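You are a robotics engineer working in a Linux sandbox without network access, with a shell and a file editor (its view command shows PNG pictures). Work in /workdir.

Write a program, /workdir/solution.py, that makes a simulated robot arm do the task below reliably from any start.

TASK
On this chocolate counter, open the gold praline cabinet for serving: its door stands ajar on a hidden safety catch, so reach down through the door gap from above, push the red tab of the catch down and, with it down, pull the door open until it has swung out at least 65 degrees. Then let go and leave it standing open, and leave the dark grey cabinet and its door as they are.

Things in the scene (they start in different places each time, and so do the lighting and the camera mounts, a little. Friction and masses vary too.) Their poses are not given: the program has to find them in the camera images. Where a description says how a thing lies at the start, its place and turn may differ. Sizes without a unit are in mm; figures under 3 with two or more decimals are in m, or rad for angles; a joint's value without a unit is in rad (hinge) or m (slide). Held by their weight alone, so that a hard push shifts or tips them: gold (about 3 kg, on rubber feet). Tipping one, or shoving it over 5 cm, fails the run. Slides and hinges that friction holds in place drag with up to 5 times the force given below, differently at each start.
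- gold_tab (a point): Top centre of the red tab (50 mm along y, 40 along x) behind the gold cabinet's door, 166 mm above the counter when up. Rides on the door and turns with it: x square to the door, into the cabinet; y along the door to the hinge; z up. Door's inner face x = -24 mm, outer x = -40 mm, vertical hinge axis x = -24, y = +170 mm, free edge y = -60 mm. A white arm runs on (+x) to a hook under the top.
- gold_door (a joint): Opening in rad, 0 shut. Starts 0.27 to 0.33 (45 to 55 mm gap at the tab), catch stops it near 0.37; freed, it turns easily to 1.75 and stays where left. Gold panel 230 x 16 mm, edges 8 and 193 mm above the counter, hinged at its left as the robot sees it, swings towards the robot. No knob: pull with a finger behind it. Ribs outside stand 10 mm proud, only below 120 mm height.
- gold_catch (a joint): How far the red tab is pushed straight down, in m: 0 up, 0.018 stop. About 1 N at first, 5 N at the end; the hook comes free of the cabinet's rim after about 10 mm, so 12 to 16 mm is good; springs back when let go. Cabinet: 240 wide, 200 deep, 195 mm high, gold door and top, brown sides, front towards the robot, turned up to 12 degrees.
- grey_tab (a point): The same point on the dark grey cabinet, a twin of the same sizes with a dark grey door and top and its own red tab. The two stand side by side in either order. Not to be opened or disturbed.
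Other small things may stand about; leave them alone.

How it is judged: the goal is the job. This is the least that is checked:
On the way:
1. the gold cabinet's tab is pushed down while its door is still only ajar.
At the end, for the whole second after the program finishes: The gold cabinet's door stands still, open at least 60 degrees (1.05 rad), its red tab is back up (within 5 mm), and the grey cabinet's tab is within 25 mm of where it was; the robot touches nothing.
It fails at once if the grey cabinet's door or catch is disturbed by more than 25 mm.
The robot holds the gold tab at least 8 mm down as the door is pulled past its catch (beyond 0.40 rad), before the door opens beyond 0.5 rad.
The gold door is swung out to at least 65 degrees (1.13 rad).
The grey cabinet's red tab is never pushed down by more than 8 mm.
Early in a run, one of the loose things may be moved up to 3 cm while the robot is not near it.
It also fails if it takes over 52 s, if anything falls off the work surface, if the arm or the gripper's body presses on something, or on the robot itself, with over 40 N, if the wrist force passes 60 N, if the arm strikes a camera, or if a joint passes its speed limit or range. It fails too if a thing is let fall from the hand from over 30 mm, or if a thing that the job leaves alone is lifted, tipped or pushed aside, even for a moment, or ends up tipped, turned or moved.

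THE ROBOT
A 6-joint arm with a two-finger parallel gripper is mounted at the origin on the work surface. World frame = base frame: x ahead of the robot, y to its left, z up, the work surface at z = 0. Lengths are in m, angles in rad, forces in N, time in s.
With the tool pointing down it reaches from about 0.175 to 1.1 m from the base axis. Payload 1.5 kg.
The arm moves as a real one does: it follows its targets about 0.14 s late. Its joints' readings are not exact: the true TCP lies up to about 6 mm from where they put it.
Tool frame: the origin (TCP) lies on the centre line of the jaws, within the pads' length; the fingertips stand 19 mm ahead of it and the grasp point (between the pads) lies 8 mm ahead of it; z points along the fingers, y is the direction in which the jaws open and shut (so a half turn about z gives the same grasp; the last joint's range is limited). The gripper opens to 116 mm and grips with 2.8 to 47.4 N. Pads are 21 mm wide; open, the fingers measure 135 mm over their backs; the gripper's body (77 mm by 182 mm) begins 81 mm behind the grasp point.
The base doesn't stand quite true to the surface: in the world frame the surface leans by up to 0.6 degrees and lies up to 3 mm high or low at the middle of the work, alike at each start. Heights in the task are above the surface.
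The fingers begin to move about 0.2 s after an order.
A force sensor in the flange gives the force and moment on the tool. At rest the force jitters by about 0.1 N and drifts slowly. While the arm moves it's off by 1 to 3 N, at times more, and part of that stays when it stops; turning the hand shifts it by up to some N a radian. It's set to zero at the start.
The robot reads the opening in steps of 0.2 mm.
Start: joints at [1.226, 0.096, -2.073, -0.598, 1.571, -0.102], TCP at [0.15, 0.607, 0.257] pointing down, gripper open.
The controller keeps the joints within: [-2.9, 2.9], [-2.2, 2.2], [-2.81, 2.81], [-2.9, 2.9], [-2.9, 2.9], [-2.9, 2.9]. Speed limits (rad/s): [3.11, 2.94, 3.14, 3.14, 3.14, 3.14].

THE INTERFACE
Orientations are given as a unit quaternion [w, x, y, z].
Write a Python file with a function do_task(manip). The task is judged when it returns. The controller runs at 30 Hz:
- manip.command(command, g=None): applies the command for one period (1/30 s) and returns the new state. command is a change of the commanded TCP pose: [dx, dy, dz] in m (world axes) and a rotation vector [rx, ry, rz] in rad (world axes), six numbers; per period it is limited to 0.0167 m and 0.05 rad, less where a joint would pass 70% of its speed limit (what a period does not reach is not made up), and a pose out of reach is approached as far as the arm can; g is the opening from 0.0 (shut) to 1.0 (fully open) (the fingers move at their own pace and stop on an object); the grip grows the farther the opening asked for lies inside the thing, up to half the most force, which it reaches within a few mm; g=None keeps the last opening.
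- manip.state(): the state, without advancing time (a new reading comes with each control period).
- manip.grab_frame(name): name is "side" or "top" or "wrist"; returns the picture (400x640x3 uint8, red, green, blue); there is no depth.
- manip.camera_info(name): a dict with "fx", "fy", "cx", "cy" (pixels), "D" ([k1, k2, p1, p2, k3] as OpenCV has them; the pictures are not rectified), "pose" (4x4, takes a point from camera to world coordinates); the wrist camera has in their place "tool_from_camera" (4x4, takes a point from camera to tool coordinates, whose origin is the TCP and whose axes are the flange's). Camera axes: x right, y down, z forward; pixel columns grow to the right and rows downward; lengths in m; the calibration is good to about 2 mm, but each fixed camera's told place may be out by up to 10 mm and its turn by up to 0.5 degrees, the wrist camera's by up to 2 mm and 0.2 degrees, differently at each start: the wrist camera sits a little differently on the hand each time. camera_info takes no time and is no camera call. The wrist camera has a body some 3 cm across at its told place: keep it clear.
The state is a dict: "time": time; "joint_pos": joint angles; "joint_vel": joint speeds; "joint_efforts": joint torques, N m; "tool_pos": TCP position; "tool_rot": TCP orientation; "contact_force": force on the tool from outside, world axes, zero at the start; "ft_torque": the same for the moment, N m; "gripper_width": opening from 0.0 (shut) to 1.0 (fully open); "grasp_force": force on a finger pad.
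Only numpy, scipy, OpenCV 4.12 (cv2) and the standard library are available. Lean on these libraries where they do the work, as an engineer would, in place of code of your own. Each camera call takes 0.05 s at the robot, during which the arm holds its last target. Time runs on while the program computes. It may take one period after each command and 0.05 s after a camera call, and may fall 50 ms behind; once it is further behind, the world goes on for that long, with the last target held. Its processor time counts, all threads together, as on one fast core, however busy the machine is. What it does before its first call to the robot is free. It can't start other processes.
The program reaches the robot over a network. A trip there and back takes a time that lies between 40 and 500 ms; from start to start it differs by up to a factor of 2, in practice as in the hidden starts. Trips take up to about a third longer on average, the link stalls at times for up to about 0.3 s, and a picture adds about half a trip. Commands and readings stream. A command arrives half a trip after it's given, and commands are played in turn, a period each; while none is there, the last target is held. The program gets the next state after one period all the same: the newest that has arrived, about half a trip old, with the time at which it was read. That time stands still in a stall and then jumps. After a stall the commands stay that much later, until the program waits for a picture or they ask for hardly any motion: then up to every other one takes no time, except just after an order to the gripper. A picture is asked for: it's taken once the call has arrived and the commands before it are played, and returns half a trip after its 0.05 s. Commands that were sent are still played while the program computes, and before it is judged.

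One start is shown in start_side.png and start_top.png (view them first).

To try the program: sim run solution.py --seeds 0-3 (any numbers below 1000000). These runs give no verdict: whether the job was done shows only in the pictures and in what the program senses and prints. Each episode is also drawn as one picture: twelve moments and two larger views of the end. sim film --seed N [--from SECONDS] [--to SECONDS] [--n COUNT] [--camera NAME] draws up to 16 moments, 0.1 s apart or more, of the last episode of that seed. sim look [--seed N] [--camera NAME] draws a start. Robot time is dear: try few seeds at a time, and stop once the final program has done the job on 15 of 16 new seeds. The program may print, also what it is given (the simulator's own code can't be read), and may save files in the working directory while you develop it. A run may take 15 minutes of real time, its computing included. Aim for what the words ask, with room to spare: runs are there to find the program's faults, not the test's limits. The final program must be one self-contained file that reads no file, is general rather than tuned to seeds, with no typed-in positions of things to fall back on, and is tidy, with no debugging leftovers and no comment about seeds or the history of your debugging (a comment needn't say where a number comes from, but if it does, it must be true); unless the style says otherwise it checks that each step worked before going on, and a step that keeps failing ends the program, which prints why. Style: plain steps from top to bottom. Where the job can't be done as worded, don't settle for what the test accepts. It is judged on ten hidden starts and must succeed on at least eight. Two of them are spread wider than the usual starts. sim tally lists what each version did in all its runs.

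View /workdir/start_side.png

View /workdir/start_top.png

```bash
cd /workdir; ls -la; sim --help; sim run --help; sim film --help; sim look --help; nproc; python3 -c "import cv2,scipy,numpy;print(cv2.__version__,scipy.__version__,numpy.__version__)"
```

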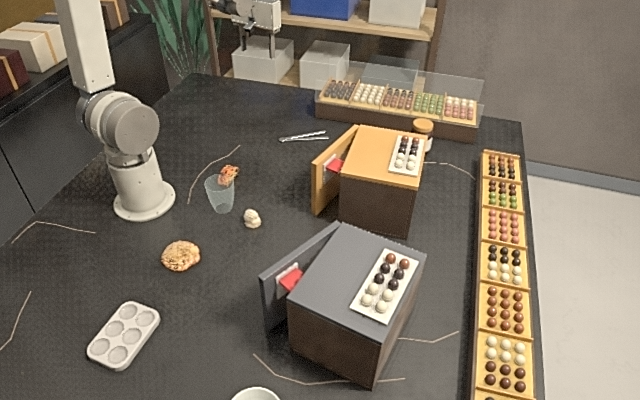

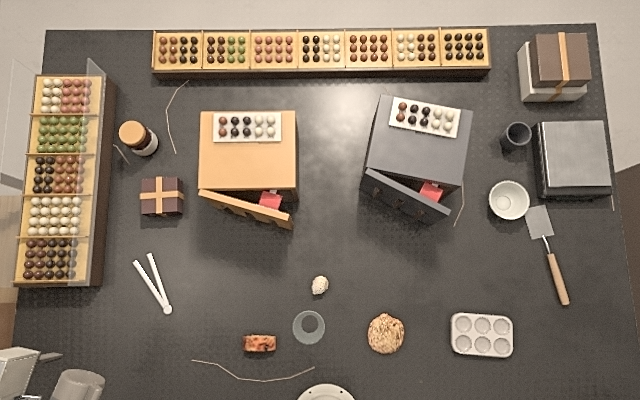

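```text
total 812
drwxr-xr-x  3 agent agent   4096 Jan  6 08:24 .
drwxr-xr-x 23 root  root    4096 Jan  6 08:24 ..
drwxr-xr-x  2 agent agent   4096 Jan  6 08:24 pics
-rw-r--r--  1 agent agent 411702 Jan  1  1970 start_side.png
-rw-r--r--  1 agent agent 403224 Jan  1  1970 start_top.png
usage: sim [-h] {run,look,film,tally} ...

positional arguments:
  {run,look,film,tally}

options:
  -h, --help            show this help message and exit
usage: sim run [-h] [--seeds SEEDS] [--film] program

positional arguments:
  program

options:
  -h, --help     show this help message and exit
  --seeds SEEDS
  --film
usage: sim film [-h] [--seed SEED] [--from START] [--to STOP] [--n N]
                [--camera CAMERA]

options:
  -h, --help       show this help message and exit
  --seed SEED
  --from START
  --to STOP
  --n N
  --camera CAMERA
usage: sim look [-h] [--seed SEED] [--camera CAMERA]

options:
  -h, --help       show this help message and exit
  --seed SEED
  --camera CAMERA
4
4.12.0 1.16.1 2.3.5
```

```bash
cd /workdir; for s in 0 1 2 3 4 5; do sim look --seed $s --camera top; done; sim look --seed 0 --camera wrist; sim look --seed 0; ls pics; sim tally
```

```text
picture: /workdir/pics/look_1.png
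picture: /workdir/pics/look_2.png
picture: /workdir/pics/look_3.png
picture: /workdir/pics/look_4.png
picture: /workdir/pics/look_5.png
picture: /workdir/pics/look_6.png
picture: /workdir/pics/look_7.png
picture: /workdir/pics/look_8.png
look_1.png
look_2.png
look_3.png
look_4.png
look_5.png
look_6.png
look_7.png
look_8.png
no runs yet
```

```bash
cd /workdir; python3 -c "
import cv2,numpy as np
I=[cv2.imread(f'pics/look_{i}.png') for i in range(1,9)]
print([i.shape for i in I])
I=[cv2.resize(i,(640,400)) for i in I]
cv2.imwrite('m.png',np.vstack([np.hstack(I[k:k+2]) for k in (0,2,4,6)]))"
```

View /workdir/m.png

```text
[(400, 640, 3), (400, 640, 3), (400, 640, 3), (400, 640, 3), (400, 640, 3), (400, 640, 3), (400, 640, 3), (400, 640, 3)]
```

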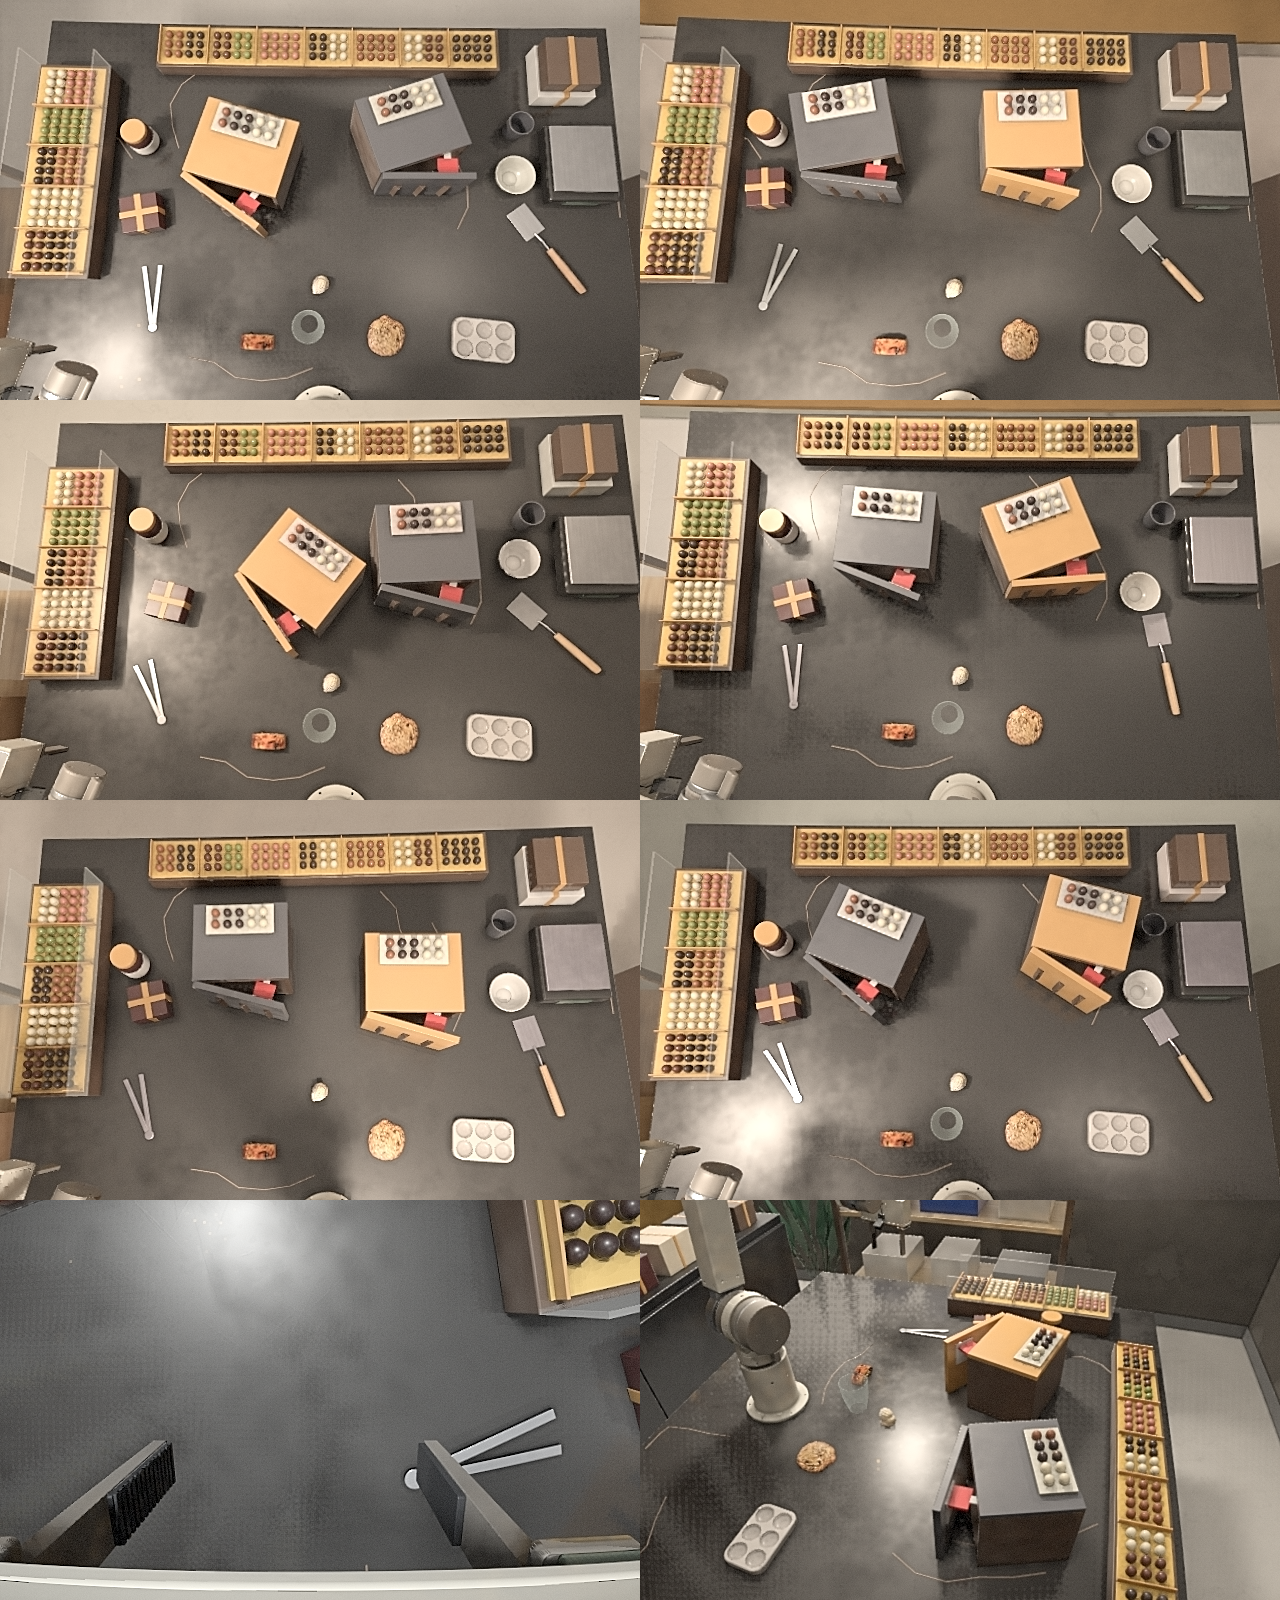

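```bash
cd /workdir; mkdir -p d; cat > probe.py <<'E'
import numpy as np, cv2, pickle
def do_task(m):
    np.set_printoptions(precision=4,suppress=True)
    print(m.state())
    o={}
    for n in ("top","side","wrist"):
        print(n,m.camera_info(n)); o[n]=(m.grab_frame(n),m.camera_info(n)); print(m.state()['time'])
    pickle.dump(o,open('d/p0.pkl','wb'))
E
sim run probe.py --seeds 0
```

```text
seed 0: ran (1.79 s)
  peaks (forces smoothed over 0.04 s; joint_speed as a share of its limit): {'wrist_N': 0.03, 'joint_speed': 0.0}
  printed:
    {'time': 0.0, 'joint_pos': array([ 1.2265,  0.096 , -2.0738, -0.5975,  1.5708, -0.1025]), 'joint_vel': array([ 0.0009, -0.0004, -0.0019, -0.0003, -0.0015, -0.0001]), 'joint_efforts': array([  0.0707, -20.5714,  16.3073,  -2.3644,   0.003 ,   0.0025]), 'tool_pos': array([0.1495, 0.6064, 0.2567]), 'tool_rot': array([ 0.0004,  0.7872,  0.6167, -0.0007]), 'contact_force': array([0., 0., 0.]), 'ft_torque': array([-0.0001, -0.0009,  0.0005]), 'grasp_force': 0.0, 'gripper_width': 0.9992932253059819}
    top {'fx': 443.0189239261277, 'fy': 443.0189239261277, 'cx': 321.2870534166744, 'cy': 206.3548717743744, 'D': array([0.0365, 0.    , 0.    , 0.    , 0.    ]), 'pose': array([[ 0.008 , -0.9821,  0.1882,  0.3358],
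           [-1.    , -0.0086, -0.0023,  0.0141],
           [ 0.0038, -0.1882, -0.9821,  1.2531],
           [ 0.    ,  0.    ,  0.    ,  1.    ]])}
    0.125
    side {'fx': 445.5416429600457, 'fy': 445.5416429600457, 'cx': 314.8847399066195, 'cy': 201.32343886294905, 'D': array([-0.0986,  0.    ,  0.    ,  0.    ,  0.    ]), 'pose': array([[ 0.9653,  0.1664, -0.2014,  0.7833],
           [ 0.261 , -0.6466,  0.7168, -0.8165],
           [-0.0109, -0.7445, -0.6676,  0.8859],
           [ 0.    ,  0.    ,  0.    ,  1.    ]])}
    0.2667
    wrist {'fx': 401.41494397964, 'fy': 401.41494397964, 'cx': 319.4522992142948, 'cy': 204.56690294463954, 'D': array([-0.0832,  0.    ,  0.    ,  0.    ,  0.    ]), 'tool_from_camera': array([[ 0.0001, -0.9718, -0.236 ,  0.0694],
           [ 1.    , -0.0002,  0.0011,  0.013 ],
           [-0.0012, -0.236 ,  0.9718, -0.1601],
           [ 0.    ,  0.    ,  0.    ,  1.    ]])}
    0.4583
1 run
```

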